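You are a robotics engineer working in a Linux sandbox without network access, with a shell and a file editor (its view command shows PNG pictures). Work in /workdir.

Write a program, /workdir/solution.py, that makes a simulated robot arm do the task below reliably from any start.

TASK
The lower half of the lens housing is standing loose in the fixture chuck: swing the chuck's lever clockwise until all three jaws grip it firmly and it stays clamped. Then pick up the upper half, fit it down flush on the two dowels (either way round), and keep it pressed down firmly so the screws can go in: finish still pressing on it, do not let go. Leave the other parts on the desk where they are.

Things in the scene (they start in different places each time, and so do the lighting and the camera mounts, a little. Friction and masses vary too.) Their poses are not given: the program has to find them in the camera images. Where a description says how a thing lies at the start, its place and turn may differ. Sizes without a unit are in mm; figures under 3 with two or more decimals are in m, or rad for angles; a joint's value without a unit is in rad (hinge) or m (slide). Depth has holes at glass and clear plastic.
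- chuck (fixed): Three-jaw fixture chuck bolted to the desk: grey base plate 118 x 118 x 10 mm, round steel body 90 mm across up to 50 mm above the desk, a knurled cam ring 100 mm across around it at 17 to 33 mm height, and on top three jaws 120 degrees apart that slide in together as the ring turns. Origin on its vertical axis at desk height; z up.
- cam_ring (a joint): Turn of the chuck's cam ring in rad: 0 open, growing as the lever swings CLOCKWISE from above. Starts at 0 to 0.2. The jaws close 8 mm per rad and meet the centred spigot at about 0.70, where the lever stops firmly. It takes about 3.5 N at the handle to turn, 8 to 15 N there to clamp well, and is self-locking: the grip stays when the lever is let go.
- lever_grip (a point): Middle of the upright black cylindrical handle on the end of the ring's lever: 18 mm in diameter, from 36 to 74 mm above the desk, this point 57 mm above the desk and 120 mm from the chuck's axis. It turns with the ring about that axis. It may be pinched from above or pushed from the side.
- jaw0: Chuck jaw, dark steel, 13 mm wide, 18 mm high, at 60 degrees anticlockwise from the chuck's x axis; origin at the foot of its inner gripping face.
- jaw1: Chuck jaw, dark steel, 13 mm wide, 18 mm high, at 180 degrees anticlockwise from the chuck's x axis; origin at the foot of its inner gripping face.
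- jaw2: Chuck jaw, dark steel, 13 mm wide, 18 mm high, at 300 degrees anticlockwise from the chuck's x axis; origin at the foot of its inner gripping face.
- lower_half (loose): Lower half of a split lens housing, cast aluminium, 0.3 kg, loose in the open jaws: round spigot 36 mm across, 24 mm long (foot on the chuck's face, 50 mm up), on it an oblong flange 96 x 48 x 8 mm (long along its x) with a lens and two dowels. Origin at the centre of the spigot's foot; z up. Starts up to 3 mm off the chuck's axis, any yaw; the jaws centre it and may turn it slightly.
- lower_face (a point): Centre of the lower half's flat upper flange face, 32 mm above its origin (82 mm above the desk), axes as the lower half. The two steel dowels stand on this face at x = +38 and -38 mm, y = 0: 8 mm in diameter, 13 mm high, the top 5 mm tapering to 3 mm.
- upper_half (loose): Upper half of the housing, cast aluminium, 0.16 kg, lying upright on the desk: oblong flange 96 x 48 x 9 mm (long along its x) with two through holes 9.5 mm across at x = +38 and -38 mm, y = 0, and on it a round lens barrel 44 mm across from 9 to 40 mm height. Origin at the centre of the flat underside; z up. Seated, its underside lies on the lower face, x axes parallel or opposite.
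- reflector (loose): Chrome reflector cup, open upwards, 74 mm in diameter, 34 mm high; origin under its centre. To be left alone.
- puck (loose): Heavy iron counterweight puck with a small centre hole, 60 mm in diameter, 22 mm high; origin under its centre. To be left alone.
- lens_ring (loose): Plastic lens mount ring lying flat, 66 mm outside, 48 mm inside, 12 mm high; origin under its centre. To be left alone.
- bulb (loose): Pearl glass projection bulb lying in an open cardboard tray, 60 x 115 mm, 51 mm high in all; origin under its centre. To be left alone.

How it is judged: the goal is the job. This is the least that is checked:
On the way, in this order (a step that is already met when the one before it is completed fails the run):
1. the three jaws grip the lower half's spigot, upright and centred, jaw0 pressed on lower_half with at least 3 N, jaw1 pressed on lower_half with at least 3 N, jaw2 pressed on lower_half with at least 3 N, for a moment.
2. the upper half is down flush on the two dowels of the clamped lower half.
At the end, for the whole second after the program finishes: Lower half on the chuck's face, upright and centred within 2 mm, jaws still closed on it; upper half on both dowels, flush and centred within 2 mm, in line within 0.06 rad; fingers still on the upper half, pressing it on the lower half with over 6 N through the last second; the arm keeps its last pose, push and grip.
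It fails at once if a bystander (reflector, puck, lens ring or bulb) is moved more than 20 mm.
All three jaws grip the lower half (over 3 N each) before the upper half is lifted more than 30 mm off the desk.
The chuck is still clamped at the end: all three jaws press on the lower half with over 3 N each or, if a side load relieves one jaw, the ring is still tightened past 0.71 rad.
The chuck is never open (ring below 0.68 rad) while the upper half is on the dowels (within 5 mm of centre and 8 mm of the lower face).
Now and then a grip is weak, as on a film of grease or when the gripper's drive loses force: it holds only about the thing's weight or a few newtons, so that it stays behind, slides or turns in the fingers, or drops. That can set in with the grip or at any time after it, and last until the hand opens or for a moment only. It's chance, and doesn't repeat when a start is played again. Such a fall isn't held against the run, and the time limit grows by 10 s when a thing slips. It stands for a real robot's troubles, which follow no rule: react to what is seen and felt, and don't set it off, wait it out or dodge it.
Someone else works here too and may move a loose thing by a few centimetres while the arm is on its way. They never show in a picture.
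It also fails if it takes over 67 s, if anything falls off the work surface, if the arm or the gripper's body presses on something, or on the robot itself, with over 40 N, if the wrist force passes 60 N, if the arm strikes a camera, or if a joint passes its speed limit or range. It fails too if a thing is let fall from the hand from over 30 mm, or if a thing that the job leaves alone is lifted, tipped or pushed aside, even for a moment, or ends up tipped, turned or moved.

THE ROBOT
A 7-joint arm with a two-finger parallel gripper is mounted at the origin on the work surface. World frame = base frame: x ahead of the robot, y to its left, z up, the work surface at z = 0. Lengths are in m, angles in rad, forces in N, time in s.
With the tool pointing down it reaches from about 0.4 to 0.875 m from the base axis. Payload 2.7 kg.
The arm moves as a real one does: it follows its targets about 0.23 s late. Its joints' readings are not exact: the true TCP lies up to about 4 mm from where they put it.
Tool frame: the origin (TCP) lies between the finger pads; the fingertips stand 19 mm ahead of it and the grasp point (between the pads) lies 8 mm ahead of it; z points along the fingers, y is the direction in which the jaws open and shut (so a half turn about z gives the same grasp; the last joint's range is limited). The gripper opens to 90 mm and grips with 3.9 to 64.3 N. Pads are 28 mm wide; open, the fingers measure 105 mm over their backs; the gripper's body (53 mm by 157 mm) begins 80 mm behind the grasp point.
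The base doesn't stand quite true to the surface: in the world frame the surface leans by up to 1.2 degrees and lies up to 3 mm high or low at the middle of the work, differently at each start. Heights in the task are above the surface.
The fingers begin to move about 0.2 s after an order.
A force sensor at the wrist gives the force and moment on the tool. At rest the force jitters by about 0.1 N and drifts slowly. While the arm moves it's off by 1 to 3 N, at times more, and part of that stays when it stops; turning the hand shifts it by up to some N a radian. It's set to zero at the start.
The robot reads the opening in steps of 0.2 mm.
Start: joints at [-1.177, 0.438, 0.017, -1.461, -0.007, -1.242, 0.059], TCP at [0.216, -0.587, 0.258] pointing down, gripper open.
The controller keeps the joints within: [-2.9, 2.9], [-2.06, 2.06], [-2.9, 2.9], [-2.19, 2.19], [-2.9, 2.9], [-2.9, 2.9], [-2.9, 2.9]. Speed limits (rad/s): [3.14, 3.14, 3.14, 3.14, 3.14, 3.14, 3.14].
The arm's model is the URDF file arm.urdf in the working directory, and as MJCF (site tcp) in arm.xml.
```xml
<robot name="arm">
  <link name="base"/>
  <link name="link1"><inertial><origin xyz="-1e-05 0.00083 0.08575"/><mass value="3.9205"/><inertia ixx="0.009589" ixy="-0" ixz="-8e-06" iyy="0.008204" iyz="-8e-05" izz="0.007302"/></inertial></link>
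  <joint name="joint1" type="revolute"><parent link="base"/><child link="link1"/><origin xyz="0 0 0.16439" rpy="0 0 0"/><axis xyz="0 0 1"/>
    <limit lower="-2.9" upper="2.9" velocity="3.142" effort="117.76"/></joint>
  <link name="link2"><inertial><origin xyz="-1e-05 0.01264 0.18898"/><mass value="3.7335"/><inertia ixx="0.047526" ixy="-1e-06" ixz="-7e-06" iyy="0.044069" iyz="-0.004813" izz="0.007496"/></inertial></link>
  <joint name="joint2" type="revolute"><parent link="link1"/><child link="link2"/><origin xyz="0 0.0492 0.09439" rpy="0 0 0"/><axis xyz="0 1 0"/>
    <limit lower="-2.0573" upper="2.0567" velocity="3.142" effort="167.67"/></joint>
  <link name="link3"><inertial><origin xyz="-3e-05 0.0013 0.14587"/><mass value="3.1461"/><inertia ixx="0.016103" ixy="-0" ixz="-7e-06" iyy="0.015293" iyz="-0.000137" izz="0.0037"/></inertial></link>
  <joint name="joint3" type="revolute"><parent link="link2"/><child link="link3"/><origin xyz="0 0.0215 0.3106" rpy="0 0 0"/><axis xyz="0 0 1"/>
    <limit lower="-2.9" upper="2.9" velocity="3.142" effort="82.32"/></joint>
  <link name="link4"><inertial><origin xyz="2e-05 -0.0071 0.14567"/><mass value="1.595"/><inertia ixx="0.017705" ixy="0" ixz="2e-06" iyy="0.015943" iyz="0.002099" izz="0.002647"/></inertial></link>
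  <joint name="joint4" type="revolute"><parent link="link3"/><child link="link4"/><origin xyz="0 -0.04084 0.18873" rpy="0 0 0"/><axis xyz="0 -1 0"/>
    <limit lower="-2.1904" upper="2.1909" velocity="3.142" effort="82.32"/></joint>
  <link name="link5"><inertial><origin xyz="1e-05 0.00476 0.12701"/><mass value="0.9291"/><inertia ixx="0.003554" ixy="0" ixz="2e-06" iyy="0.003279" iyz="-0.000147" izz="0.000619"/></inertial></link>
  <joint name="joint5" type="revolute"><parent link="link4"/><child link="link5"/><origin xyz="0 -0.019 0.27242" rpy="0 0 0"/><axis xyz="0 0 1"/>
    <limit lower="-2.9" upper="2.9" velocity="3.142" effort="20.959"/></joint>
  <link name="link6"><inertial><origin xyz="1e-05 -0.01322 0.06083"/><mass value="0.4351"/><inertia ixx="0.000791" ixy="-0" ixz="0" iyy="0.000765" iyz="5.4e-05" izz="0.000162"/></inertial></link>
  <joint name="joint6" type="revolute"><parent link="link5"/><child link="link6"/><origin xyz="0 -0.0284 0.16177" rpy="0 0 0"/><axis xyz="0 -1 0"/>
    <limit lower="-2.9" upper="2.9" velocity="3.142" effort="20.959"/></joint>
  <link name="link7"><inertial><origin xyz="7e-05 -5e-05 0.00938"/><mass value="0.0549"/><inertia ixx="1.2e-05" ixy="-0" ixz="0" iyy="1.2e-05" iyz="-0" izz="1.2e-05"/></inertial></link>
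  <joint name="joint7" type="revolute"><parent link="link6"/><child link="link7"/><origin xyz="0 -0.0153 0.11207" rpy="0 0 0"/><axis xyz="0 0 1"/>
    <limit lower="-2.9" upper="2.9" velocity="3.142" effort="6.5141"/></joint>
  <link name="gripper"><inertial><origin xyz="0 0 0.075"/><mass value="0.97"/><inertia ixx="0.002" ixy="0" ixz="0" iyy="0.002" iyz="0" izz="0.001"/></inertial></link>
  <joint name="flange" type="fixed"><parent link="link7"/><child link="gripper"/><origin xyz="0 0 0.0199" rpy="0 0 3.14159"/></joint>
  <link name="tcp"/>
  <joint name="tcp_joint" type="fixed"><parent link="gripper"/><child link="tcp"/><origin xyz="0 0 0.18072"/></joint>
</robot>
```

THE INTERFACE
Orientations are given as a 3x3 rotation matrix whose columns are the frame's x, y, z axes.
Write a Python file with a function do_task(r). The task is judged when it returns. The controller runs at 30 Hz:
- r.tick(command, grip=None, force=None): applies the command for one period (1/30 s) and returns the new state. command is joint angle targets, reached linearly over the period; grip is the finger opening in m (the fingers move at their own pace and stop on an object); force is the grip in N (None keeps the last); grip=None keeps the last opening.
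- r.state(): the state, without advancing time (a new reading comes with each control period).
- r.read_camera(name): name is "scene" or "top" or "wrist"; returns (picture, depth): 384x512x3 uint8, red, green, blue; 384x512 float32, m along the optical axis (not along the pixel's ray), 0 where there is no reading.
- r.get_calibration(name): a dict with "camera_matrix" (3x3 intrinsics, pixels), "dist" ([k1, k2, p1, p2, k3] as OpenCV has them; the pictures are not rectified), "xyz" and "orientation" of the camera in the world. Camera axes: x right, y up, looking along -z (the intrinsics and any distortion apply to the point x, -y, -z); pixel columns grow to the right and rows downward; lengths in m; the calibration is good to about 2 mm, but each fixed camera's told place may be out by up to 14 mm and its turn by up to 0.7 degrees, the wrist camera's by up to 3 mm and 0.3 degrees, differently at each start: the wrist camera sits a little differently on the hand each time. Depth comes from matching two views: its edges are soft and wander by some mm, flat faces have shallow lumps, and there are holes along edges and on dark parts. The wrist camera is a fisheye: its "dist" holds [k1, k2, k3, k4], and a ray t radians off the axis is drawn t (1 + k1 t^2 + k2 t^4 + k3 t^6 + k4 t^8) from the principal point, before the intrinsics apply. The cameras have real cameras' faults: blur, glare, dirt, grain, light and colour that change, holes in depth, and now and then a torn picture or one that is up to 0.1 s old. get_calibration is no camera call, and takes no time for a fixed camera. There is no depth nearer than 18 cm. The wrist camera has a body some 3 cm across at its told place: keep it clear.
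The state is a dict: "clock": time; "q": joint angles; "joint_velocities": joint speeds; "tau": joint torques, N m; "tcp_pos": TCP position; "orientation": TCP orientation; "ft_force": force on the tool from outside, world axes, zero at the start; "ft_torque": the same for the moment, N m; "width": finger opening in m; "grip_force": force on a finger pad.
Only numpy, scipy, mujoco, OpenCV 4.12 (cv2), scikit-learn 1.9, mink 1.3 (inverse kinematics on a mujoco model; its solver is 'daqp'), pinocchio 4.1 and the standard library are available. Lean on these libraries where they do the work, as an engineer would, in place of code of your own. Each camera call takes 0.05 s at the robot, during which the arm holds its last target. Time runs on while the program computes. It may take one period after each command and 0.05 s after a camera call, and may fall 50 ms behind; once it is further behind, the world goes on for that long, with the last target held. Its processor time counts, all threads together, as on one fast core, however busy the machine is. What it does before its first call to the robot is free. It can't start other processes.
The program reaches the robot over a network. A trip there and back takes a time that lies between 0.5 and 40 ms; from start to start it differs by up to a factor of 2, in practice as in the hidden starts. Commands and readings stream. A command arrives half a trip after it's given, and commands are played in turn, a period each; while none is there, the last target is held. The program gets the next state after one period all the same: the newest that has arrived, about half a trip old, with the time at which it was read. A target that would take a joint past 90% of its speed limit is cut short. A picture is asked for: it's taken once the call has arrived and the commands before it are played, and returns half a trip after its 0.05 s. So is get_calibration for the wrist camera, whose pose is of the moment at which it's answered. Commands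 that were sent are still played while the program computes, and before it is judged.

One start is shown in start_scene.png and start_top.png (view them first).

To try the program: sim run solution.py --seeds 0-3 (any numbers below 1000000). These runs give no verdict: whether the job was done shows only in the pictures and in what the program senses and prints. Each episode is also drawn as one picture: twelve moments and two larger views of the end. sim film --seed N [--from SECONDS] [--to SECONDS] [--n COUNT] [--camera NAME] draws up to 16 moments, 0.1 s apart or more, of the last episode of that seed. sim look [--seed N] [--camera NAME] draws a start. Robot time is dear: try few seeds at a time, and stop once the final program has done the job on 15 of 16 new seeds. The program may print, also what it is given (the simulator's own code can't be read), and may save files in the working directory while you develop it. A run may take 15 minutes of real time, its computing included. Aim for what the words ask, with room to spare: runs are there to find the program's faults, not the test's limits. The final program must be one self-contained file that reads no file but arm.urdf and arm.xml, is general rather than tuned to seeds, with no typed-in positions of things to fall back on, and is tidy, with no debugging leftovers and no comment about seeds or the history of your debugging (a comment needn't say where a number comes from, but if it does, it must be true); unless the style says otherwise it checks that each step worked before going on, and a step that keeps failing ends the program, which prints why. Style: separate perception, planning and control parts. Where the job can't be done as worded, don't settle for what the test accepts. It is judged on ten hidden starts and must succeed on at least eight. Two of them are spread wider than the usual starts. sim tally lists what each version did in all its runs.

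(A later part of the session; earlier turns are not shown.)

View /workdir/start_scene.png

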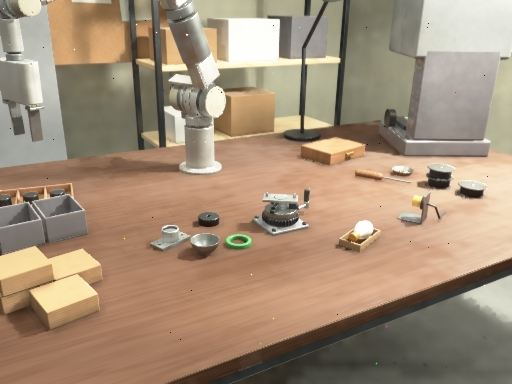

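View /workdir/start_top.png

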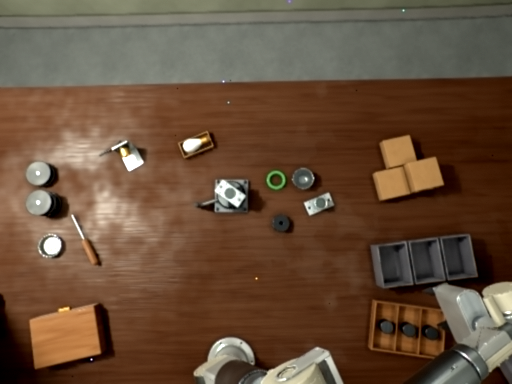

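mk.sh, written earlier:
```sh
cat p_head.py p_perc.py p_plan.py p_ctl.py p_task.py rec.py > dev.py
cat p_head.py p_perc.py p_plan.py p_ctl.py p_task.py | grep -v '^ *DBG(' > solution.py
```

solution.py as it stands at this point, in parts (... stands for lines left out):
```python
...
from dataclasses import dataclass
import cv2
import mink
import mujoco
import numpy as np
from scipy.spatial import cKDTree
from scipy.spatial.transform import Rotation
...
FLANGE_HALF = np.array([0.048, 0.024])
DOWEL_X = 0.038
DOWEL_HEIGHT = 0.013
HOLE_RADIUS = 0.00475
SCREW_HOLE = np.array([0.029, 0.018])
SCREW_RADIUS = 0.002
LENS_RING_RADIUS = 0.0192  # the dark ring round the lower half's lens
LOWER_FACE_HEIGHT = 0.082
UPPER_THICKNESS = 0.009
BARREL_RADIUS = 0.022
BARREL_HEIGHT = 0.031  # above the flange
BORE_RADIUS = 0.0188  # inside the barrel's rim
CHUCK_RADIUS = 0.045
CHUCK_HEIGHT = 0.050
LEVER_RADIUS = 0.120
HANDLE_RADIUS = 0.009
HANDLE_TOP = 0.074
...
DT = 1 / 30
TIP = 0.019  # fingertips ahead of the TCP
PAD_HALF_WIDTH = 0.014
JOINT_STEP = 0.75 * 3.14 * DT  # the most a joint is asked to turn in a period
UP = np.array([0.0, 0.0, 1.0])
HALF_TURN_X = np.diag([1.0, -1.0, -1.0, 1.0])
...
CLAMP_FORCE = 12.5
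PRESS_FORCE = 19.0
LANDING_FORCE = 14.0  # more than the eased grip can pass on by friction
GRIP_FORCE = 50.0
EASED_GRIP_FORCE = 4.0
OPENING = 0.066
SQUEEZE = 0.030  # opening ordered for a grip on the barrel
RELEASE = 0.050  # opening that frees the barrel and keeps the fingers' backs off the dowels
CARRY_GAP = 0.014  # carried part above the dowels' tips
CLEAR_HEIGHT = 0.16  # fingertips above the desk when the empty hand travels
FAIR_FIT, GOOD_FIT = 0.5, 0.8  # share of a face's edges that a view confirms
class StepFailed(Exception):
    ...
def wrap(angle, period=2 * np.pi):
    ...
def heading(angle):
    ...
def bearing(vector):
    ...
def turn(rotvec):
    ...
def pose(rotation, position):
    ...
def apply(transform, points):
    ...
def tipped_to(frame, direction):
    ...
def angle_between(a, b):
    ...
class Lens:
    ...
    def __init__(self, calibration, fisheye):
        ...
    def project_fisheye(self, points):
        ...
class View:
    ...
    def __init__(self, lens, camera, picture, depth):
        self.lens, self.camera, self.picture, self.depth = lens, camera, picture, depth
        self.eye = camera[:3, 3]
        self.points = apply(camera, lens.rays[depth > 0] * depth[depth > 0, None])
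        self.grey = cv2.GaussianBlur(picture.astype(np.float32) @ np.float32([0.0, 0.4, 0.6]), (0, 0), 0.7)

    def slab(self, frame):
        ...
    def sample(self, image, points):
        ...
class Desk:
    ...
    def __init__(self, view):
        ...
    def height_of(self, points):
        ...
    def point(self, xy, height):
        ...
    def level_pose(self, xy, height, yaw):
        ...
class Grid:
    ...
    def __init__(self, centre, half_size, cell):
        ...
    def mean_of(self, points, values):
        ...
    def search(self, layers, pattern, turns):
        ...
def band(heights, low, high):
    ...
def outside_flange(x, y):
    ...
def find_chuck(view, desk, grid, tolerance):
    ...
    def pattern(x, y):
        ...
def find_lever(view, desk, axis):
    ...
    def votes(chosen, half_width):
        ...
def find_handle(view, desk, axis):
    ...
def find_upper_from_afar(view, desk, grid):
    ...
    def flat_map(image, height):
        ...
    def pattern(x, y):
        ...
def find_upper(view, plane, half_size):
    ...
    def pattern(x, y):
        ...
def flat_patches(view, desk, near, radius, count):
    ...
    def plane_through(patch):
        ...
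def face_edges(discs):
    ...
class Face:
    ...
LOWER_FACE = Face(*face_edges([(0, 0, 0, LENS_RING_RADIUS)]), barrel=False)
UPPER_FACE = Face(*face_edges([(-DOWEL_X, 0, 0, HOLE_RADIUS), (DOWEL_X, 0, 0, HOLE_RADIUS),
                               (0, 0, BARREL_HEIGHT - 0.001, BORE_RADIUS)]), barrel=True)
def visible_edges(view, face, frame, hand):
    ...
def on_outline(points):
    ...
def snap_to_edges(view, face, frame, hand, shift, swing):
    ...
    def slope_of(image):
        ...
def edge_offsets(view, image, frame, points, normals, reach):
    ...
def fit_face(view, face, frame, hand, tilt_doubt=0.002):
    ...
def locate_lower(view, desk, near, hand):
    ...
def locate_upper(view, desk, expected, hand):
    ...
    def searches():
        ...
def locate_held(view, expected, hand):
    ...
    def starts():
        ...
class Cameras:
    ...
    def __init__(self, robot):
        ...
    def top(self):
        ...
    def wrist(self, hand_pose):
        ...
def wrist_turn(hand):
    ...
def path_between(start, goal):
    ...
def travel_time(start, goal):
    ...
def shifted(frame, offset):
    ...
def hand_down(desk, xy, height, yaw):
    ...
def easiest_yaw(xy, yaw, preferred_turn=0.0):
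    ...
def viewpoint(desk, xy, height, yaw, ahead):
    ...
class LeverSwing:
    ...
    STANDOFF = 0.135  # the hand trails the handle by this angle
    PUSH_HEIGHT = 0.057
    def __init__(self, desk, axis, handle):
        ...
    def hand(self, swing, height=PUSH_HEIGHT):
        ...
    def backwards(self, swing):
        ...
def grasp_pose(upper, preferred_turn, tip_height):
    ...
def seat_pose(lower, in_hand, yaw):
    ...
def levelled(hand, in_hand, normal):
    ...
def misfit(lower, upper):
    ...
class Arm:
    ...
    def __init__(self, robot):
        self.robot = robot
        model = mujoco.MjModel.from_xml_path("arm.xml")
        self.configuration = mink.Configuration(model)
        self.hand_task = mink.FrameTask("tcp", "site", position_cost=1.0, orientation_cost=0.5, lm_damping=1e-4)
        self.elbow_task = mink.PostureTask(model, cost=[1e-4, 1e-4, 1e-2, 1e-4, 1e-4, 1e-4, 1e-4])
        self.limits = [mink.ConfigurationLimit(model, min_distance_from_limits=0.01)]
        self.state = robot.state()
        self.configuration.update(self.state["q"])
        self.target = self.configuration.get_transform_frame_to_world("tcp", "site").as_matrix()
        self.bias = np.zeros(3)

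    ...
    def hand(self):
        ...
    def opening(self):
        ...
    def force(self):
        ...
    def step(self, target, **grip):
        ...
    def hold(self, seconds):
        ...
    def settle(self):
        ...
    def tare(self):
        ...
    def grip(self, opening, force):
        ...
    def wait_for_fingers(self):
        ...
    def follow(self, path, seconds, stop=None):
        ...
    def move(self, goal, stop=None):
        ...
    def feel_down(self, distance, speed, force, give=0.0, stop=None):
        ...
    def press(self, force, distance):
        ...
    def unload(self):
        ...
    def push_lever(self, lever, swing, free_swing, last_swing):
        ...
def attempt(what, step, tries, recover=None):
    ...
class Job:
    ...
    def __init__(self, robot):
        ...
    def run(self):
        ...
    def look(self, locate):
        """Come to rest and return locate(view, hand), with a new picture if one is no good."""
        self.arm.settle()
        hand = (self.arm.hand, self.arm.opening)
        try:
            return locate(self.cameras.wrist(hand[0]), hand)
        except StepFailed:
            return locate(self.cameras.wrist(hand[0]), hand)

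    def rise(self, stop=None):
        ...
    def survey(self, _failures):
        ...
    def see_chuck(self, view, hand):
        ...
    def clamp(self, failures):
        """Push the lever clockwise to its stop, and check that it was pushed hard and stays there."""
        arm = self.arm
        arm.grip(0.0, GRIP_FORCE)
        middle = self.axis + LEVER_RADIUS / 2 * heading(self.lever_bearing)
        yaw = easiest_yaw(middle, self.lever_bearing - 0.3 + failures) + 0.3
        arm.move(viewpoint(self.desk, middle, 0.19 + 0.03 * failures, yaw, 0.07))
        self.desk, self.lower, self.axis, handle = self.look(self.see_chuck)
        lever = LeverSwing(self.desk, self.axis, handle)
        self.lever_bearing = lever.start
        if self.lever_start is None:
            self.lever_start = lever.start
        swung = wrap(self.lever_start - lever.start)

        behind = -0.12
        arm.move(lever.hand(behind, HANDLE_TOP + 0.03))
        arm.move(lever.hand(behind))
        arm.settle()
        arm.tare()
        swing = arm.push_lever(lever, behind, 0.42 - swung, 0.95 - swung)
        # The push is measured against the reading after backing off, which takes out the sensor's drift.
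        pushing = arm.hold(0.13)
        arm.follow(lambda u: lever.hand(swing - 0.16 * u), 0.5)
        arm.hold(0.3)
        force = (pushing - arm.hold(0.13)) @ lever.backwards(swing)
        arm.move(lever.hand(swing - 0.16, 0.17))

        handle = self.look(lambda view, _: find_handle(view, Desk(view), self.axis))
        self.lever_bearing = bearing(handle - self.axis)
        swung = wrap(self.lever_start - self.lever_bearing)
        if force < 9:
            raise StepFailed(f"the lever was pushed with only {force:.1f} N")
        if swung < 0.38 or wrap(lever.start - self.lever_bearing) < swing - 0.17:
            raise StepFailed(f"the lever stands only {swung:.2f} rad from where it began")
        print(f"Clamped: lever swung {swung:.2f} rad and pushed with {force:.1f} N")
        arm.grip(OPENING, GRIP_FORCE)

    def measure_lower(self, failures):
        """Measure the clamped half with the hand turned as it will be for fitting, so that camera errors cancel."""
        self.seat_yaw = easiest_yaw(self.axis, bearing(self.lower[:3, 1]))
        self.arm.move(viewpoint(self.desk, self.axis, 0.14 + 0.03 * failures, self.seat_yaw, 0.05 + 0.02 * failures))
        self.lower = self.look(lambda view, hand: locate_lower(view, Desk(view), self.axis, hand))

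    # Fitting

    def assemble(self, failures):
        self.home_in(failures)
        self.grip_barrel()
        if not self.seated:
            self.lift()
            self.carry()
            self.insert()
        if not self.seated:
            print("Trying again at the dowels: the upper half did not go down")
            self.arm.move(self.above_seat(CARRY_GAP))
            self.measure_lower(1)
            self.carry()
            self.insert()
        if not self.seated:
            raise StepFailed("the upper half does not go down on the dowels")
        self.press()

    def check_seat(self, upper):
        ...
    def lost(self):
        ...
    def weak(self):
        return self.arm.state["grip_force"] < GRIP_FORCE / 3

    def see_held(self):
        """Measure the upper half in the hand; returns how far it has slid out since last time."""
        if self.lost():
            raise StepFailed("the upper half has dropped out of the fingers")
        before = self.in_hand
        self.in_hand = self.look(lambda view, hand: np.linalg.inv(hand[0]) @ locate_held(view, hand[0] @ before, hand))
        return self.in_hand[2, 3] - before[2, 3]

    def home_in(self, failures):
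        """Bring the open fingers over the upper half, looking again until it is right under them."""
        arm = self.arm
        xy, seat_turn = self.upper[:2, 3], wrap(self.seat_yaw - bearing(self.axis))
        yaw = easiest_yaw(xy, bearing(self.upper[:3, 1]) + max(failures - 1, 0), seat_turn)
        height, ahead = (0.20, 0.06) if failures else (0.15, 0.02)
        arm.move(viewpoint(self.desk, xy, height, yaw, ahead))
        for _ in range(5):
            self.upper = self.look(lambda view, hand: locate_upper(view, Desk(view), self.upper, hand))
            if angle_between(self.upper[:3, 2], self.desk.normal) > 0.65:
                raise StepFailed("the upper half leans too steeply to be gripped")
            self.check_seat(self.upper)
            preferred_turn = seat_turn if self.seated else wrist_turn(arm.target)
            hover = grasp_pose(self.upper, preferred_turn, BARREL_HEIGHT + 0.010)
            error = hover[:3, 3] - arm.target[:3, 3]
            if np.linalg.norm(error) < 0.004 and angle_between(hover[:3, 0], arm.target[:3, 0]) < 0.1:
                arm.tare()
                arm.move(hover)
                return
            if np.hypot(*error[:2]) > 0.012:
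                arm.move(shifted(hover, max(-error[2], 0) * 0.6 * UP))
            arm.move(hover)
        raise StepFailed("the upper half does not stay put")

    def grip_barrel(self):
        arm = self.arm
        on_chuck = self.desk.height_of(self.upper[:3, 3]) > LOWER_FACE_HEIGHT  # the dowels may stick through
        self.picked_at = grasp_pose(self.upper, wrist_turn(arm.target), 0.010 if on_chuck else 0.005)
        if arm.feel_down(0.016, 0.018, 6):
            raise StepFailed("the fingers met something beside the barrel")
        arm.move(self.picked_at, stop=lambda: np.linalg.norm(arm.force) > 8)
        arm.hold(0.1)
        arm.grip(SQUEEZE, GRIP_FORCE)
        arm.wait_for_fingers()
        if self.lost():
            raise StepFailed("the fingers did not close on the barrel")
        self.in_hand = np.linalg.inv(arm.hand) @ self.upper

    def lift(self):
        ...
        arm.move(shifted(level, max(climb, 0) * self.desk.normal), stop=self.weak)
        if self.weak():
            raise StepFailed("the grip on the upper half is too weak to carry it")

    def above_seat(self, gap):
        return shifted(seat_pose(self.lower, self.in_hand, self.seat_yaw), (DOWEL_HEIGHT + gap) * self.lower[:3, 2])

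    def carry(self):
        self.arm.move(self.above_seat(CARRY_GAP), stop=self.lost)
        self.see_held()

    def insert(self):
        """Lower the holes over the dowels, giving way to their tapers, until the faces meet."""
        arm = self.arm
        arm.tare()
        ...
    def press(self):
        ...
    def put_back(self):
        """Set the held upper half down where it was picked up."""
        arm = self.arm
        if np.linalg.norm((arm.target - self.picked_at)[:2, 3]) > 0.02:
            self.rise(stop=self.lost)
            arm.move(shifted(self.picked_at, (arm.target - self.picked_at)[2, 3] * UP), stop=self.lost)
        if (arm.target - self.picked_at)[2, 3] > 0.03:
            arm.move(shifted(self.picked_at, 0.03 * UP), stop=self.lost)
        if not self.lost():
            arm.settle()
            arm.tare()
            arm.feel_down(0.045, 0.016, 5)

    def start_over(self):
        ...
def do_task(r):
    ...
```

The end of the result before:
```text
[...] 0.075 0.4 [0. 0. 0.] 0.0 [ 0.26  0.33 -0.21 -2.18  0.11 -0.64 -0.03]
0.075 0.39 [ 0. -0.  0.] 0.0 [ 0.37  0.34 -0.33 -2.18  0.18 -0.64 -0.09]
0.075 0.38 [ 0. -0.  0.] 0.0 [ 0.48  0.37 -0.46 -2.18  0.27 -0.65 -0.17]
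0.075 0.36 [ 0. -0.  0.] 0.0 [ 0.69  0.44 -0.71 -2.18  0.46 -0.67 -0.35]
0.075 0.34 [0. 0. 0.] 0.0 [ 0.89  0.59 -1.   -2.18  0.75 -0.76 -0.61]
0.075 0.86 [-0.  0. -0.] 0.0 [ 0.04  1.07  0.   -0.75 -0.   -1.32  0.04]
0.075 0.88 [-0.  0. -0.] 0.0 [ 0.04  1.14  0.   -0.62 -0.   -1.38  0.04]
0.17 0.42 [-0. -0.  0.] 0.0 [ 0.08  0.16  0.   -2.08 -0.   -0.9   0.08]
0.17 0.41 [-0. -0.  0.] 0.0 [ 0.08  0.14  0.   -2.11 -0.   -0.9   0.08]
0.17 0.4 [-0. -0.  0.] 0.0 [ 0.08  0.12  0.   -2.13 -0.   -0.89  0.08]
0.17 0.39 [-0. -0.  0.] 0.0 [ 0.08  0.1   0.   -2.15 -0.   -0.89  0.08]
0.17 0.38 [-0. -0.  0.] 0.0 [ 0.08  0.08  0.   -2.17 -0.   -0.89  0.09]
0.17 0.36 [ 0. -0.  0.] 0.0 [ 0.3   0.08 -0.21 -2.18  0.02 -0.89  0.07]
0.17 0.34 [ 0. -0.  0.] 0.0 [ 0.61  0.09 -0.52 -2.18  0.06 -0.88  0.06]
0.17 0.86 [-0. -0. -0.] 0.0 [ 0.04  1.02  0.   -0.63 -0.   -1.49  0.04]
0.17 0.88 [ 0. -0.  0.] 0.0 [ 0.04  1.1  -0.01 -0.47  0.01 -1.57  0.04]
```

```bash
cd /workdir; python - <<'E'
def sub(s,a,b):
    assert s.count(a)==1,(a,s.count(a)); return s.replace(a,b)
s=open('p_ctl.py').read(); s=sub(s,"limits=0.01","limits=0.04"); open('p_ctl.py','w').write(s)
s=open('p_task.py').read()
s=sub(s,"< GRIP_FORCE / 3","< 0.75 * GRIP_FORCE")
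s=sub(s,'''        if self.lost():
            raise StepFailed("the upper half has dropped out of the fingers")
        before = self.in_hand
''','''        if not self.lost():
            self.arm.settle()
        if self.lost():
            raise StepFailed("the upper half has dropped out of the fingers")
        before = self.in_hand
''')
s=sub(s,'''        """Come to rest and return locate(view, hand), with a new picture if one is no good."""
        self.arm.settle()
        hand''','''        """Return locate(view, hand) for the arm at rest, with a new picture if one is no good."""
        hand''')
s=sub(s,"    def rise(",'''    def look_from(self, goal, locate):
        self.arm.move(goal)
        self.arm.settle()
        return self.look(locate)

    def rise(''')
s=sub(s,'''        arm.move(viewpoint(self.desk, middle, 0.19 + 0.03 * failures, yaw, 0.07))
        self.desk, self.lower, self.axis, handle = self.look(self.see_chuck)
''','''        above = viewpoint(self.desk, middle, 0.19 + 0.03 * failures, yaw, 0.07)
        self.desk, self.lower, self.axis, handle = self.look_from(above, self.see_chuck)
''')
s=sub(s,'''        arm.move(lever.hand(swing - 0.16, 0.17))

        handle = self.look(lambda view, _: find''','''
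        handle = self.look_from(lever.hand(swing - 0.16, 0.17), lambda view, _: find''')
s=sub(s,'''        self.arm.move(viewpoint(self.desk, self.axis, 0.14 + 0.03 * failures, self.seat_yaw, 0.05 + 0.02 * failures))
        self.lower = self.look(lambda''','''        above = viewpoint(self.desk, self.axis, 0.14 + 0.03 * failures, self.seat_yaw, 0.05 + 0.02 * failures)
        self.lower = self.look_from(above, lambda''')
s=sub(s,'''        arm.move(viewpoint(self.desk, xy, height, yaw, ahead))
        for _ in range(5):
            self.upper = self.look(lambda''','''        hover = viewpoint(self.desk, xy, height, yaw, ahead)
        for _ in range(5):
            self.upper = self.look_from(hover, lambda''')
s=sub(s,'''0.6 * UP))
            arm.move(hover)
''','''0.6 * UP))
''')
s=sub(s,"    def assemble(self, failures):\n",'''    def assemble(self, failures):
        """Pick the upper half up from wherever it lies, fit it unless it is on the dowels already, and press it."""
''')
s=sub(s,"    def grip_barrel(self):\n",'''    def grip_barrel(self):
        """Feel past the barrel's rim, go down until the fingertips are just above the flange, and grip."""
''')
s=sub(s,"    def carry(self):\n",'''    def carry(self):
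        """Bring the upper half over the dowels and see how it now sits in the hand."""
''')
open('p_task.py','w').write(s)
s=open('p_perc.py').read()
s=sub(s,"self.lens, self.camera, self.picture, self.depth = lens, camera, picture, depth","self.lens, self.camera, self.picture, self.depth = lens, camera, picture, depth")
open('p_perc.py','w').write(s)
E
sh mk.sh; awk 'length>120' solution.py; grep -n DBG solution.py; cat solution.py | sed -n '1,110p;330,2000p'
```

```bash
cd /workdir; sim run solution.py --seeds 100-107 2>&1 | grep -v 'printed'
```

```text
        handle = self.look_from(lever.hand(swing - 0.16, 0.17), lambda view, _: find_handle(view, Desk(view), self.axis))
"""Clamp the lower half of a lens housing in a chuck, fit the upper half on it and keep it pressed down.

Parts: perception (pictures to poses), planning (poses to hand targets), control (hand targets to
joint commands, guarded by the wrist force) and the task, which strings them together.
Lengths are in m, angles in rad, forces in N. A pose is a 4x4 matrix.
"""
from dataclasses import dataclass

import cv2
import mink
import mujoco
import numpy as np
from scipy.spatial import cKDTree
from scipy.spatial.transform import Rotation

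cv2.setNumThreads(1)

# The parts
FLANGE_HALF = np.array([0.048, 0.024])
DOWEL_X = 0.038
DOWEL_HEIGHT = 0.013
HOLE_RADIUS = 0.00475
SCREW_HOLE = np.array([0.029, 0.018])
SCREW_RADIUS = 0.002
LENS_RING_RADIUS = 0.0192  # the dark ring round the lower half's lens
LOWER_FACE_HEIGHT = 0.082
UPPER_THICKNESS = 0.009
BARREL_RADIUS = 0.022
BARREL_HEIGHT = 0.031  # above the flange
BORE_RADIUS = 0.0188  # inside the barrel's rim
CHUCK_RADIUS = 0.045
CHUCK_HEIGHT = 0.050
LEVER_RADIUS = 0.120
HANDLE_RADIUS = 0.009
HANDLE_TOP = 0.074

# The robot
DT = 1 / 30
TIP = 0.019  # fingertips ahead of the TCP
PAD_HALF_WIDTH = 0.014
JOINT_STEP = 0.75 * 3.14 * DT  # the most a joint is asked to turn in a period
UP = np.array([0.0, 0.0, 1.0])
HALF_TURN_X = np.diag([1.0, -1.0, -1.0, 1.0])

# The way the job is done
CLAMP_FORCE = 12.5
PRESS_FORCE = 19.0
LANDING_FORCE = 14.0  # more than the eased grip can pass on by friction
GRIP_FORCE = 50.0
EASED_GRIP_FORCE = 4.0
OPENING = 0.066
SQUEEZE = 0.030  # opening ordered for a grip on the barrel
RELEASE = 0.050  # opening that frees the barrel and keeps the fingers' backs off the dowels
CARRY_GAP = 0.014  # carried part above the dowels' tips
CLEAR_HEIGHT = 0.16  # fingertips above the desk when the empty hand travels
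FAIR_FIT, GOOD_FIT = 0.5, 0.8  # share of a face's edges that a view confirms


class StepFailed(Exception):
    """A step did not work; the message says why."""


def wrap(angle, period=2 * np.pi):
    return (angle + period / 2) % period - period / 2


def heading(angle):
    return np.array([np.cos(angle), np.sin(angle), 0.0])


def bearing(vector):
    return np.arctan2(vector[1], vector[0])


def turn(rotvec):
    return Rotation.from_rotvec(rotvec).as_matrix()


def pose(rotation, position):
    result = np.eye(4)
    result[:3, :3], result[:3, 3] = rotation, position
    return result


def apply(transform, points):
    return points @ transform[:3, :3].T + transform[:3, 3]


def tipped_to(frame, direction):
    """The frame tipped about its origin until its z axis points in a direction."""
    rotation, _ = Rotation.align_vectors(direction, frame[:3, 2])
    return pose(rotation.as_matrix() @ frame[:3, :3], frame[:3, 3])


def angle_between(a, b):
    return np.arccos(np.clip(a @ b, -1, 1))


# ---------------------------------------------------------------- perception

class Lens:
    """A camera's intrinsics: pixels to rays and, for the fisheye, points to pixels."""

    def __init__(self, calibration, fisheye):
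        self.matrix = np.asarray(calibration["camera_matrix"], float)
        self.dist = np.asarray(calibration["dist"], float)
        pixels = np.dstack(np.meshgrid(np.arange(512.0), np.arange(384.0))).reshape(-1, 1, 2)
        undistort = cv2.fisheye.undistortPoints if fisheye else cv2.undistortPoints
        flat = undistort(pixels, self.matrix, self.dist).reshape(384, 512, 2)
        self.rays = np.dstack([flat[..., 0], -flat[..., 1], -np.ones((384, 512))])


def face_edges(discs):
    """Points on a flange's top face where it gives way to something darker, and the directions in which it does.

    These are its outline, its four screw holes and the given dark (x, y, z, radius) discs.
    """
    points, normals = [], []
    for axis in (0, 1):
        for sign in (-1, 1):
            for along in np.arange(-FLANGE_HALF[1 - axis] + 0.003, FLANGE_HALF[1 - axis] - 0.002, 0.002):
                point, normal = np.zeros(3), np.zeros(3)
                point[axis], point[1 - axis], normal[axis] = sign * FLANGE_HALF[axis], along, sign
                points.append(point)
                normals.append(normal)
    screws = [(sx * SCREW_HOLE[0], sy * SCREW_HOLE[1], 0, SCREW_RADIUS) for sx in (-1, 1) for sy in (-1, 1)]
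    for x, y, z, radius in screws + discs:
        for angle in np.linspace(0, 2 * np.pi, 2 * int(np.pi * radius / 0.0015), endpoint=False):
            points.append([x, y, z] + radius * heading(angle))
            normals.append(-heading(angle))
    return np.array(points), np.array(normals)


@dataclass
class Face:
    """What a flange's top face looks like. Its frame is at its centre, x along it, z up."""
    points: np.ndarray
    normals: np.ndarray
    barrel: bool


LOWER_FACE = Face(*face_edges([(0, 0, 0, LENS_RING_RADIUS)]), barrel=False)
UPPER_FACE = Face(*face_edges([(-DOWEL_X, 0, 0, HOLE_RADIUS), (DOWEL_X, 0, 0, HOLE_RADIUS),
                               (0, 0, BARREL_HEIGHT - 0.001, BORE_RADIUS)]), barrel=True)


def visible_edges(view, face, frame, hand):
    """The face's edge points that neither its barrel nor the fingers hide. hand is (pose, opening)."""
    world = apply(frame, face.points)
    sight = world[:, None] + np.linspace(0, 0.55, 40)[:, None] * (view.eye - world)[:, None]
    x, y, z = np.moveaxis(apply(np.linalg.inv(hand[0]), sight), -1, 0)
    beyond_pad = np.abs(y) - hand[1] / 2
    hidden = ((np.abs(x) < PAD_HALF_WIDTH + 0.003) & (z < TIP + 0.002)
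              & (beyond_pad > -0.003) & (beyond_pad < 0.009 + 0.15 * (TIP - z)))
    if face.barrel:
        x, y, z = np.moveaxis(apply(np.linalg.inv(frame), sight), -1, 0)
        hidden |= (np.hypot(x, y) < BARREL_RADIUS + 0.003) & (z < BARREL_HEIGHT + 0.002) & (face.points[:, 2:] == 0)
    shown = ~hidden.any(axis=1)
    return face.points[shown], face.normals[shown]


def on_outline(points):
    return outside_flange(points[:, 0], points[:, 1]) > -1e-6


def snap_to_edges(view, face, frame, hand, shift, swing):
    """The best match to picture and depth among poses slid and turned in the face's plane."""
    points, normals = visible_edges(view, face, frame, hand)
    points, normals = points[points[:, 2] == 0], normals[points[:, 2] == 0]
    cell, reach = 0.0008, 100
    x, y = np.mgrid[-reach:reach + 1, -reach:reach + 1] * cell
    plane = apply(frame, np.dstack([x, y, 0 * x]))

    def slope_of(image):
        flat = cv2.GaussianBlur(view.sample(image, plane), (0, 0), 1.0)
        slope = np.nan_to_num(np.dstack(np.gradient(flat)))
        return slope / (np.linalg.norm(slope, axis=2, keepdims=True) + 3.0)

    in_picture = slope_of(view.grey)
    in_both = in_picture + slope_of(view.slab(frame))
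    slopes = [in_both if outer else in_picture for outer in on_outline(points)]
    steps = int(shift / cell)
    best = (-np.inf, None)
    for yaw in np.arange(-swing, swing + 0.01, 0.025):
        spin = turn(yaw * UP)
        corners = np.round((points @ spin.T)[:, :2] / cell).astype(int) + reach - steps
        score = np.zeros((2 * steps + 1, 2 * steps + 1))
        for (i, j), normal, slope in zip(corners, (normals @ spin.T)[:, :2], slopes):
            score -= slope[i:i + 2 * steps + 1, j:j + 2 * steps + 1] @ normal
        if score.max() > best[0]:
            offset = (np.array(np.unravel_index(score.argmax(), score.shape)) - steps) * cell
            best = (score.max(), pose(spin, [*offset, 0]))
    return frame @ best[1]


def edge_offsets(view, image, frame, points, normals, reach):
    """How far along its normal each point's light-to-dark edge lies, and how clear that edge is (0..1)."""
    step = 0.0002
    offsets = np.arange(-reach, reach + step / 2, step)
    profile = view.sample(image, apply(frame, points[:, None] + offsets[:, None] * normals[:, None]))
    drop = np.nan_to_num(profile[:, :-4] - profile[:, 4:])
    peak, strength = drop.argmax(axis=1), drop.max(axis=1)
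    clarity = np.clip((strength - 1.5) / 6, 0, 1) * (peak > 0) * (peak < drop.shape[1] - 1)
    weight = np.maximum(drop - 0.7 * strength[:, None], 0) * (np.abs(np.arange(drop.shape[1]) - peak[:, None]) < 5)
    return weight @ offsets[2:-2] / (weight.sum(axis=1) + 1e-9), clarity


def fit_face(view, face, frame, hand, tilt_doubt=0.002):
    """Refine a face's pose on its edges in the picture, its outline in the depth and the depth across it.

    The depth's outline is rough, so it counts only where glare has washed the picture out. The unknowns
    are a shift and a turn in the face's frame, and how far light swells into dark in picture and depth.
    Returns the pose and the share of its visible edges that the view confirms; the outline counts
    most, and only where the depth shows the face just inside it.
    """
    normal = frame[:3, 2]
    near = view.points[np.linalg.norm(view.points - frame[:3, 3], axis=1) < 0.07]
    points, normals = visible_edges(view, face, frame, hand)
    outer = on_outline(points)
    if outer.sum() < 40:
        return frame, 0.0
    for iteration, reach in enumerate((0.003, 0.002, 0.002, 0.0014, 0.0014, 0.0014)):
        inverse = np.linalg.inv(frame)
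        if iteration in (0, 2):
            slab = view.slab(frame)
        # Edges: a model point belongs in the plane through the eye and the edge that is seen.
        across = np.cross(np.cross(UP, normals), apply(inverse, view.eye) - points)
        across /= np.sum(across * normals, axis=1, keepdims=True)
        motion = np.c_[across, np.cross(points, across)]
        offset, clarity = edge_offsets(view, view.grey, frame, points, normals, reach)
        rough_offset, rough_clarity = edge_offsets(view, slab, frame, points, normals, 0.004)
        weight = clarity / np.sqrt(1 + (offset / (reach / 4)) ** 2) / 0.0003
        rough_weight = outer * rough_clarity / np.sqrt(1 + (rough_offset / 0.0015) ** 2) / 0.002
        rows = [np.c_[motion, np.tile([1, 0], (len(points), 1))] * weight[:, None],
                np.c_[motion, np.tile([0, 1], (len(points), 1))] * rough_weight[:, None]]
        errors = [offset * weight, rough_offset * rough_weight]
        # Depth: the plain parts of the face belong at z = 0.
        local = apply(inverse, near)
        x, y, z = local.T
        x, y, z = local[(outside_flange(x, y) < -0.004) & (np.hypot(x, y) > BARREL_RADIUS + 0.005)
                        & (np.hypot(np.abs(x) - DOWEL_X, y) > 0.009) & (np.abs(z) < 2 * reach)].T
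        flat_weight = 1 / np.sqrt((1 + (z / 0.001) ** 2) * max(len(z), 200) / 100) / 0.001
        rows.append(np.c_[np.zeros((len(z), 2)), np.ones(len(z)), y, -x, np.zeros((len(z), 3))] * flat_weight[:, None])
        errors.append(z * flat_weight)
        # Priors: small steps, the tilt it came with, and little swelling.
        stiffness = 1 / np.array([0.01, 0.01, 0.01, tilt_doubt, tilt_doubt, 0.2, 0.0003, 0.001])
        rows.append(np.diag(stiffness))
        errors.append(stiffness * np.r_[0, 0, 0, np.cross(UP, inverse[:3, :3] @ normal)[:2], 0, 0, 0])
        change = np.linalg.lstsq(np.vstack(rows), np.concatenate(errors), rcond=None)[0]
        frame = frame @ pose(turn(change[3:6]), change[:3])
    in_picture = (clarity > 0.3) & (np.abs(offset - change[6]) < 0.0005)
    in_depth = (rough_clarity > 0.5) & (np.abs(rough_offset - change[7]) < 0.0015)
    backed = view.sample(slab, apply(frame, points - 0.003 * normals)[:, None])[:, 0] > 50
    return frame, 0.3 * in_picture.mean() + 0.7 * ((in_picture | in_depth) & backed)[outer].mean()


def locate_lower(view, desk, near, hand):
    """The pose of the lower half's face."""
    score, xy, yaw = find_chuck(view, desk, Grid(near, 0.12, 0.002), 0.006)
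    frame = snap_to_edges(view, LOWER_FACE, desk.level_pose(xy, LOWER_FACE_HEIGHT, yaw), hand, 0.005, 0.2)
    frame, quality = fit_face(view, LOWER_FACE, frame, hand)
    if score < 0.4 or quality < FAIR_FIT:
        raise StepFailed("the lower half is not recognised in the chuck")
    return frame


def locate_upper(view, desk, expected, hand):
    """The pose of the upper half's flange face: as high as expected, else flat on the desk, else wherever it fell."""
    def searches():
        yield expected, 0.10, 0.002
        yield desk.level_pose(expected[:2, 3], UPPER_THICKNESS, 0), 0.20, 0.002
        for patch in flat_patches(view, desk, expected[:2, 3], 0.20, 10):
            yield patch, 0.07, 0.03

    for plane, half_size, tilt_doubt in searches():
        score, frame = find_upper(view, plane, half_size)
        if score > 0.38:
            frame = snap_to_edges(view, UPPER_FACE, frame, hand, 0.005, 0.2)
            frame, quality = fit_face(view, UPPER_FACE, frame, hand, tilt_doubt)
            if quality > FAIR_FIT:
                return frame
    raise StepFailed("the upper half is not seen lying face up")


def locate_held(view, expected, hand):
    """The pose of the upper half's flange face between the fingers, where it may have slid or turned."""
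    def starts():
        yield expected
        for slid in (0, 0.006, -0.005, 0.012, 0.018, 0.024):
            yield snap_to_edges(view, UPPER_FACE, expected @ pose(np.eye(3), -slid * UP), hand, 0.008, 0.4)

    fits = []
    for start in starts():
        fits.append(fit_face(view, UPPER_FACE, start, hand, tilt_doubt=0.1))
        if fits[-1][1] > GOOD_FIT:
            break
    frame, quality = max(fits, key=lambda fit: fit[1])
    if quality < FAIR_FIT:
        raise StepFailed("the upper half is not seen between the fingers")
    if angle_between(frame[:3, 2], expected[:3, 2]) < 0.09:  # too little to tell from no tilt at all
        frame, _ = fit_face(view, UPPER_FACE, tipped_to(frame, expected[:3, 2]), hand)
    return frame


class Cameras:
    """Takes views with the top and the wrist camera."""

    def __init__(self, robot):
        self.robot = robot
        top, wrist, state = robot.get_calibration("top"), robot.get_calibration("wrist"), robot.state()
        self.top_lens, self.wrist_lens = Lens(top, fisheye=False), Lens(wrist, fisheye=True)
        self.top_pose = pose(top["orientation"], top["xyz"])
        self.mount = (np.linalg.inv(pose(state["orientation"], state["tcp_pos"]))
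                      @ pose(wrist["orientation"], wrist["xyz"]))

    def top(self):
        return View(self.top_lens, self.top_pose, *self.robot.read_camera("top"))

    def wrist(self, hand_pose):
        return View(self.wrist_lens, hand_pose @ self.mount, *self.robot.read_camera("wrist"))


# ---------------------------------------------------------------- planning

def wrist_turn(hand):
    """How far the hand is turned from pointing its x axis away from the base."""
    return wrap(bearing(hand[:3, 0]) - bearing(hand[:3, 3]))


def path_between(start, goal):
    """A path of hand poses as a function of 0..1. It bends round the base and keeps the wrist in range."""
    sweep = wrap(bearing(goal[:3, 3]) - bearing(start[:3, 3])) * UP
    spin = sweep + (wrist_turn(goal) - wrist_turn(start)) * UP
< truncated lines 335-520 >
...uld then be kept by the joints' friction alone.
        """
        up, start = -self.target[:3, 2], self.target[:3, 3]
        while (start - self.target[:3, 3]) @ up < distance:
            shortfall = force - self.force @ up
            if shortfall < 2 and force - self.hold(0.3) @ up < 3:
                break
            self.step(shifted(self.target, -np.clip(0.0004 * shortfall, 0.001, 0.007) * DT * up))

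    def unload(self):
        """Draw back along the fingers until they no longer push."""
        up = -self.target[:3, 2]
        for _ in range(round(2 / DT)):
            if self.force @ up < 5:
                break
            self.step(shifted(self.target, 0.005 * DT * up))
        self.hold(0.2)

    def push_lever(self, lever, swing, free_swing, last_swing):
        """Swing the lever on, briskly up to free_swing, until it resists with the clamping force.

        Returns the swing that was commanded.
        """
        speed = 0.0
        while swing < last_swing:
            shortfall = CLAMP_FORCE - self.force @ lever.backwards(swing)
            if shortfall < 1 and CLAMP_FORCE - self.hold(0.3) @ lever.backwards(swing) < 1.5:
                return swing
            wanted = np.clip(0.002 * shortfall, 0.003, 0.018)
            if swing < free_swing and shortfall > 3:
                wanted = 0.045
            speed = min(wanted, speed + 0.12 * DT)
            swing += speed * DT / lever.radius
            self.step(lever.hand(swing))
        raise StepFailed("the lever met no stop")


# ---------------------------------------------------------------- the task

def attempt(what, step, tries, recover=None):
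    """Run step(number of failures so far) until it works; give up with the last reason if it keeps failing."""
    for failures in range(tries):
        try:
            return step(failures)
        except StepFailed as failure:
            if failures == tries - 1:
                raise StepFailed(f"{what}: {failure}") from None
            print(f"Trying again at {what}: {failure}")
            if recover:
                recover()


class Job:
    """The steps of the task and what they learn of the scene."""

    def __init__(self, robot):
        self.cameras, self.arm = Cameras(robot), Arm(robot)
        self.desk = None
        self.axis = None  # foot of the chuck's axis
        self.lever_start = self.lever_bearing = None
        self.lower = None  # pose of the lower half's face
        self.seat_yaw = None  # the hand's yaw over the chuck
        self.upper = None  # pose in which the upper half's face is thought to lie when it is not held
        self.in_hand = None  # its pose in the hand while it is held
        self.picked_at = None  # hand pose in which it was gripped
        self.seated = False

    def run(self):
        attempt("surveying the desk", self.survey, 4)
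        attempt("clamping the lower half", self.clamp, 3, self.rise)
        attempt("measuring the lower half", self.measure_lower, 3)
        attempt("fitting the upper half", self.assemble, 5, self.start_over)

    def look(self, locate):
        """Return locate(view, hand) for the arm at rest, with a new picture if one is no good."""
        hand = (self.arm.hand, self.arm.opening)
        try:
            return locate(self.cameras.wrist(hand[0]), hand)
        except StepFailed:
            return locate(self.cameras.wrist(hand[0]), hand)

    def look_from(self, goal, locate):
        self.arm.move(goal)
        self.arm.settle()
        return self.look(locate)

    def rise(self, stop=None):
        """Lift the hand straight up, clear of everything."""
        lift = CLEAR_HEIGHT + TIP - self.desk.height_of(self.arm.target[:3, 3])
        if lift > 0.005:
            self.arm.move(shifted(self.arm.target, lift * self.desk.normal), stop)

    def survey(self, _failures):
        """Find the chuck, its lever and the upper half roughly, from the top camera."""
        view = self.cameras.top()
        self.desk = Desk(view)
        workspace = Grid([0.5, 0.0], 0.6, 0.005)
        chuck_score, chuck_xy, _ = find_chuck(view, self.desk, workspace, 0.012)
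        upper_score, upper_xy, upper_yaw = find_upper_from_afar(view, self.desk, workspace)
        if chuck_score < 0.3 or upper_score < 0.38:
            raise StepFailed("the chuck and the upper half are not both in the top picture")
        self.axis = self.desk.point(chuck_xy, 0)
        self.lever_bearing = find_lever(view, self.desk, self.axis)
        self.upper = self.desk.level_pose(upper_xy, UPPER_THICKNESS, upper_yaw)

    # Clamping

    def see_chuck(self, view, hand):
        desk = Desk(view)
        lower = locate_lower(view, desk, self.axis, hand)
        axis = desk.point(lower[:3, 3], 0)
        return desk, lower, axis, find_handle(view, desk, axis)

    def clamp(self, failures):
        """Push the lever clockwise to its stop, and check that it was pushed hard and stays there."""
        arm = self.arm
        arm.grip(0.0, GRIP_FORCE)
        middle = self.axis + LEVER_RADIUS / 2 * heading(self.lever_bearing)
        yaw = easiest_yaw(middle, self.lever_bearing - 0.3 + failures) + 0.3
        above = viewpoint(self.desk, middle, 0.19 + 0.03 * failures, yaw, 0.07)
        self.desk, self.lower, self.axis, handle = self.look_from(above, self.see_chuck)
        lever = LeverSwing(self.desk, self.axis, handle)
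        self.lever_bearing = lever.start
        if self.lever_start is None:
            self.lever_start = lever.start
        swung = wrap(self.lever_start - lever.start)

        behind = -0.12
        arm.move(lever.hand(behind, HANDLE_TOP + 0.03))
        arm.move(lever.hand(behind))
        arm.settle()
        arm.tare()
        swing = arm.push_lever(lever, behind, 0.42 - swung, 0.95 - swung)
        # The push is measured against the reading after backing off, which takes out the sensor's drift.
        pushing = arm.hold(0.13)
        arm.follow(lambda u: lever.hand(swing - 0.16 * u), 0.5)
        arm.hold(0.3)
        force = (pushing - arm.hold(0.13)) @ lever.backwards(swing)

        handle = self.look_from(lever.hand(swing - 0.16, 0.17), lambda view, _: find_handle(view, Desk(view), self.axis))
        self.lever_bearing = bearing(handle - self.axis)
        swung = wrap(self.lever_start - self.lever_bearing)
        if force < 9:
            raise StepFailed(f"the lever was pushed with only {force:.1f} N")
        if swung < 0.38 or wrap(lever.start - self.lever_bearing) < swing - 0.17:
            raise StepFailed(f"the lever stands only {swung:.2f} rad from where it began")
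        print(f"Clamped: lever swung {swung:.2f} rad and pushed with {force:.1f} N")
        arm.grip(OPENING, GRIP_FORCE)

    def measure_lower(self, failures):
        """Measure the clamped half with the hand turned as it will be for fitting, so that camera errors cancel."""
        self.seat_yaw = easiest_yaw(self.axis, bearing(self.lower[:3, 1]))
        above = viewpoint(self.desk, self.axis, 0.14 + 0.03 * failures, self.seat_yaw, 0.05 + 0.02 * failures)
        self.lower = self.look_from(above, lambda view, hand: locate_lower(view, Desk(view), self.axis, hand))

    # Fitting

    def assemble(self, failures):
        """Pick the upper half up from wherever it lies, fit it unless it is on the dowels already, and press it."""
        self.home_in(failures)
        self.grip_barrel()
        if not self.seated:
            self.lift()
            self.carry()
            self.insert()
        if not self.seated:
            print("Trying again at the dowels: the upper half did not go down")
            self.arm.move(self.above_seat(CARRY_GAP))
            self.measure_lower(1)
            self.carry()
            self.insert()
        if not self.seated:
            raise StepFailed("the upper half does not go down on the dowels")
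        self.press()

    def check_seat(self, upper):
        sideways, upwards, twist = misfit(self.lower, upper)
        self.seated = sideways < 0.005 and abs(upwards) < 0.0028 and twist < 0.05

    def lost(self):
        return self.arm.state["grip_force"] < 0.3 or not -0.004 < self.arm.opening - 2 * BARREL_RADIUS < 0.009

    def weak(self):
        return self.arm.state["grip_force"] < 0.75 * GRIP_FORCE

    def see_held(self):
        """Measure the upper half in the hand; returns how far it has slid out since last time."""
        if not self.lost():
            self.arm.settle()
        if self.lost():
            raise StepFailed("the upper half has dropped out of the fingers")
        before = self.in_hand
        self.in_hand = self.look(lambda view, hand: np.linalg.inv(hand[0]) @ locate_held(view, hand[0] @ before, hand))
        return self.in_hand[2, 3] - before[2, 3]

    def home_in(self, failures):
        """Bring the open fingers over the upper half, looking again until it is right under them."""
        arm = self.arm
        xy, seat_turn = self.upper[:2, 3], wrap(self.seat_yaw - bearing(self.axis))
        yaw = easiest_yaw(xy, bearing(self.upper[:3, 1]) + max(failures - 1, 0), seat_turn)
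        height, ahead = (0.20, 0.06) if failures else (0.15, 0.02)
        hover = viewpoint(self.desk, xy, height, yaw, ahead)
        for _ in range(5):
            self.upper = self.look_from(hover, lambda view, hand: locate_upper(view, Desk(view), self.upper, hand))
            if angle_between(self.upper[:3, 2], self.desk.normal) > 0.65:
                raise StepFailed("the upper half leans too steeply to be gripped")
            self.check_seat(self.upper)
            preferred_turn = seat_turn if self.seated else wrist_turn(arm.target)
            hover = grasp_pose(self.upper, preferred_turn, BARREL_HEIGHT + 0.010)
            error = hover[:3, 3] - arm.target[:3, 3]
            if np.linalg.norm(error) < 0.004 and angle_between(hover[:3, 0], arm.target[:3, 0]) < 0.1:
                arm.tare()
                arm.move(hover)
                return
            if np.hypot(*error[:2]) > 0.012:
                arm.move(shifted(hover, max(-error[2], 0) * 0.6 * UP))
        raise StepFailed("the upper half does not stay put")

    def grip_barrel(self):
        """Feel past the barrel's rim, go down until the fingertips are just above the flange, and grip."""
        arm = self.arm
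        on_chuck = self.desk.height_of(self.upper[:3, 3]) > LOWER_FACE_HEIGHT  # the dowels may stick through
        self.picked_at = grasp_pose(self.upper, wrist_turn(arm.target), 0.010 if on_chuck else 0.005)
        if arm.feel_down(0.016, 0.018, 6):
            raise StepFailed("the fingers met something beside the barrel")
        arm.move(self.picked_at, stop=lambda: np.linalg.norm(arm.force) > 8)
        arm.hold(0.1)
        arm.grip(SQUEEZE, GRIP_FORCE)
        arm.wait_for_fingers()
        if self.lost():
            raise StepFailed("the fingers did not close on the barrel")
        self.in_hand = np.linalg.inv(arm.hand) @ self.upper

    def lift(self):
        """Lift the upper half a little, see that it comes along, and raise it to carrying height."""
        arm = self.arm
        if not self.weak():
            arm.move(shifted(arm.target, 0.014 * self.desk.normal))
        slid = self.see_held()
        if slid > 0.004:
            raise StepFailed("the upper half slides in the fingers")
        climb = self.desk.height_of(self.above_seat(CARRY_GAP)[:3, 3]) - self.desk.height_of(arm.target[:3, 3])
        level = levelled(arm.target, self.in_hand, self.desk.normal)
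        arm.move(shifted(level, max(climb, 0) * self.desk.normal), stop=self.weak)
        if self.weak():
            raise StepFailed("the grip on the upper half is too weak to carry it")

    def above_seat(self, gap):
        return shifted(seat_pose(self.lower, self.in_hand, self.seat_yaw), (DOWEL_HEIGHT + gap) * self.lower[:3, 2])

    def carry(self):
        """Bring the upper half over the dowels and see how it now sits in the hand."""
        self.arm.move(self.above_seat(CARRY_GAP), stop=self.lost)
        self.see_held()

    def insert(self):
        """Lower the holes over the dowels, giving way to their tapers, until the faces meet."""
        arm = self.arm
        arm.tare()
        arm.move(self.above_seat(CARRY_GAP))
        arm.feel_down(CARRY_GAP + DOWEL_HEIGHT + 0.012, 0.012, 6, give=0.0005, stop=self.lost)
        self.see_held()
        self.upper = arm.hand @ self.in_hand
        self.check_seat(self.upper)

    def press(self):
        """Slide the fingertips down onto the flange and press through them, so that the push needs no friction."""
        arm = self.arm
        arm.grip(SQUEEZE, EASED_GRIP_FORCE)
        arm.hold(0.3)
        arm.press(LANDING_FORCE, BARREL_HEIGHT + 0.006)
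        arm.grip(SQUEEZE, GRIP_FORCE)
        arm.hold(0.3)
        if self.weak():
            print("Gripping again: the fingers did not tighten on the barrel")
            arm.unload()
            for opening in (RELEASE, SQUEEZE):
                arm.grip(opening, GRIP_FORCE)
                arm.wait_for_fingers()
        arm.press(PRESS_FORCE, 0.012)
        self.in_hand = np.linalg.inv(arm.hand) @ self.upper
        self.see_held()
        self.check_seat(arm.hand @ self.in_hand)
        arm.press(PRESS_FORCE, 0.008)
        push = arm.hold(0.3) @ self.lower[:3, 2]
        if not self.seated or push < PRESS_FORCE - 6:
            raise StepFailed("the upper half is not pressed flush")
        if arm.opening > 2 * BARREL_RADIUS + 0.001:
            raise StepFailed("the fingers have come off the barrel")
        print(f"Done: the upper half is seated and pressed down with {push:.1f} N")

    def put_back(self):
        """Set the held upper half down where it was picked up."""
        arm = self.arm
        if np.linalg.norm((arm.target - self.picked_at)[:2, 3]) > 0.02:
            self.rise(stop=self.lost)
            arm.move(shifted(self.picked_at, (arm.target - self.picked_at)[2, 3] * UP), stop=self.lost)
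        if (arm.target - self.picked_at)[2, 3] > 0.03:
            arm.move(shifted(self.picked_at, 0.03 * UP), stop=self.lost)
        if not self.lost():
            arm.settle()
            arm.tare()
            arm.feel_down(0.045, 0.016, 5)

    def start_over(self):
        """Leave the upper half resting on something, note where to look for it, and get the open hand clear."""
        arm = self.arm
        if self.in_hand is not None:
            if not self.seated and not self.lost():
                self.put_back()
            self.upper = self.desk.level_pose(arm.hand[:2, 3], UPPER_THICKNESS, bearing(arm.hand[:3, 1]))
        self.in_hand, self.seated = None, False
        if arm.opening < RELEASE:
            arm.grip(RELEASE, GRIP_FORCE)
            arm.wait_for_fingers()
        self.rise()
        arm.grip(OPENING, GRIP_FORCE)


def do_task(r):
    try:
        Job(r).run()
    except StepFailed as failure:
        print(f"Stopped while {failure}")
```

```text
seed 100: ran (35.13 s, 0.83 s of it while the program computed)
  peaks (forces smoothed over 0.04 s; joint_speed as a share of its limit): {'wrist_N': 16.24, 'joint_speed': 0.68}
    Clamped: lever swung 0.53 rad and pushed with 12.1 N
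    Done: the upper half is seated and pressed down with 17.6 N
seed 101: ran (34.33 s, 0.84 s of it while the program computed)
  peaks (forces smoothed over 0.04 s; joint_speed as a share of its limit): {'wrist_N': 27.26, 'joint_speed': 0.63}
    Clamped: lever swung 0.68 rad and pushed with 12.1 N
    Done: the upper half is seated and pressed down with 23.2 N
seed 102: ran (30.87 s, 0.8 s of it while the program computed)
  peaks (forces smoothed over 0.04 s; joint_speed as a share of its limit): {'wrist_N': 34.59, 'joint_speed': 0.5}; upsets: ['upper_half was moved 26 mm at 1.8 s']
    Clamped: lever swung 0.60 rad and pushed with 12.2 N
    Done: the upper half is seated and pressed down with 34.5 N
seed 103: ran (33.75 s, 0.89 s of it while the program computed)
  peaks (forces smoothed over 0.04 s; joint_speed as a share of its limit): {'wrist_N': 17.82, 'joint_speed': 0.67}; upsets: ['upper_half was moved 18 mm at 1.9 s']
    Clamped: lever swung 0.54 rad and pushed with 12.0 N
    Done: the upper half is seated and pressed down with 18.8 N
seed 104: ran (37.21 s, 1.43 s of it while the program computed)
  peaks (forces smoothed over 0.04 s; joint_speed as a share of its limit): {'wrist_N': 19.31, 'joint_speed': 0.67}
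    Clamped: lever swung 0.65 rad and pushed with 12.3 N
    Done: the upper half is seated and pressed down with 20.5 N
seed 105: ran (35.88 s, 1.12 s of it while the program computed)
  peaks (forces smoothed over 0.04 s; joint_speed as a share of its limit): {'wrist_N': 18.13, 'joint_speed': 0.61}; upsets: ['upper_half was moved 29 mm at 15.9 s']
    Clamped: lever swung 0.65 rad and pushed with 12.6 N
    Done: the upper half is seated and pressed down with 19.4 N
seed 106: ran (36.52 s, 0.73 s of it while the program computed)
  peaks (forces smoothed over 0.04 s; joint_speed as a share of its limit): {'wrist_N': 16.74, 'joint_speed': 0.7}
    Clamped: lever swung 0.49 rad and pushed with 12.5 N
    Done: the upper half is seated and pressed down with 18.2 N
seed 107: ran (35.88 s, 0.77 s of it while the program computed)
  peaks (forces smoothed over 0.04 s; joint_speed as a share of its limit): {'wrist_N': 18.96, 'joint_speed': 0.48}
    Clamped: lever swung 0.63 rad and pushed with 12.0 N
    Done: the upper half is seated and pressed down with 20.2 N
seed 100 drawn, picture: /workdir/pics/film_46_100.png
seed 101 drawn, picture: /workdir/pics/film_46_101.png
seed 102 drawn, picture: /workdir/pics/film_46_102.png
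seed 103 drawn, picture: /workdir/pics/film_46_103.png
seed 104 drawn, picture: /workdir/pics/film_46_104.png
seed 105 drawn, picture: /workdir/pics/film_46_105.png
seed 106 drawn, picture: /workdir/pics/film_46_106.png
seed 107 drawn, picture: /workdir/pics/film_46_107.png
8 run
```

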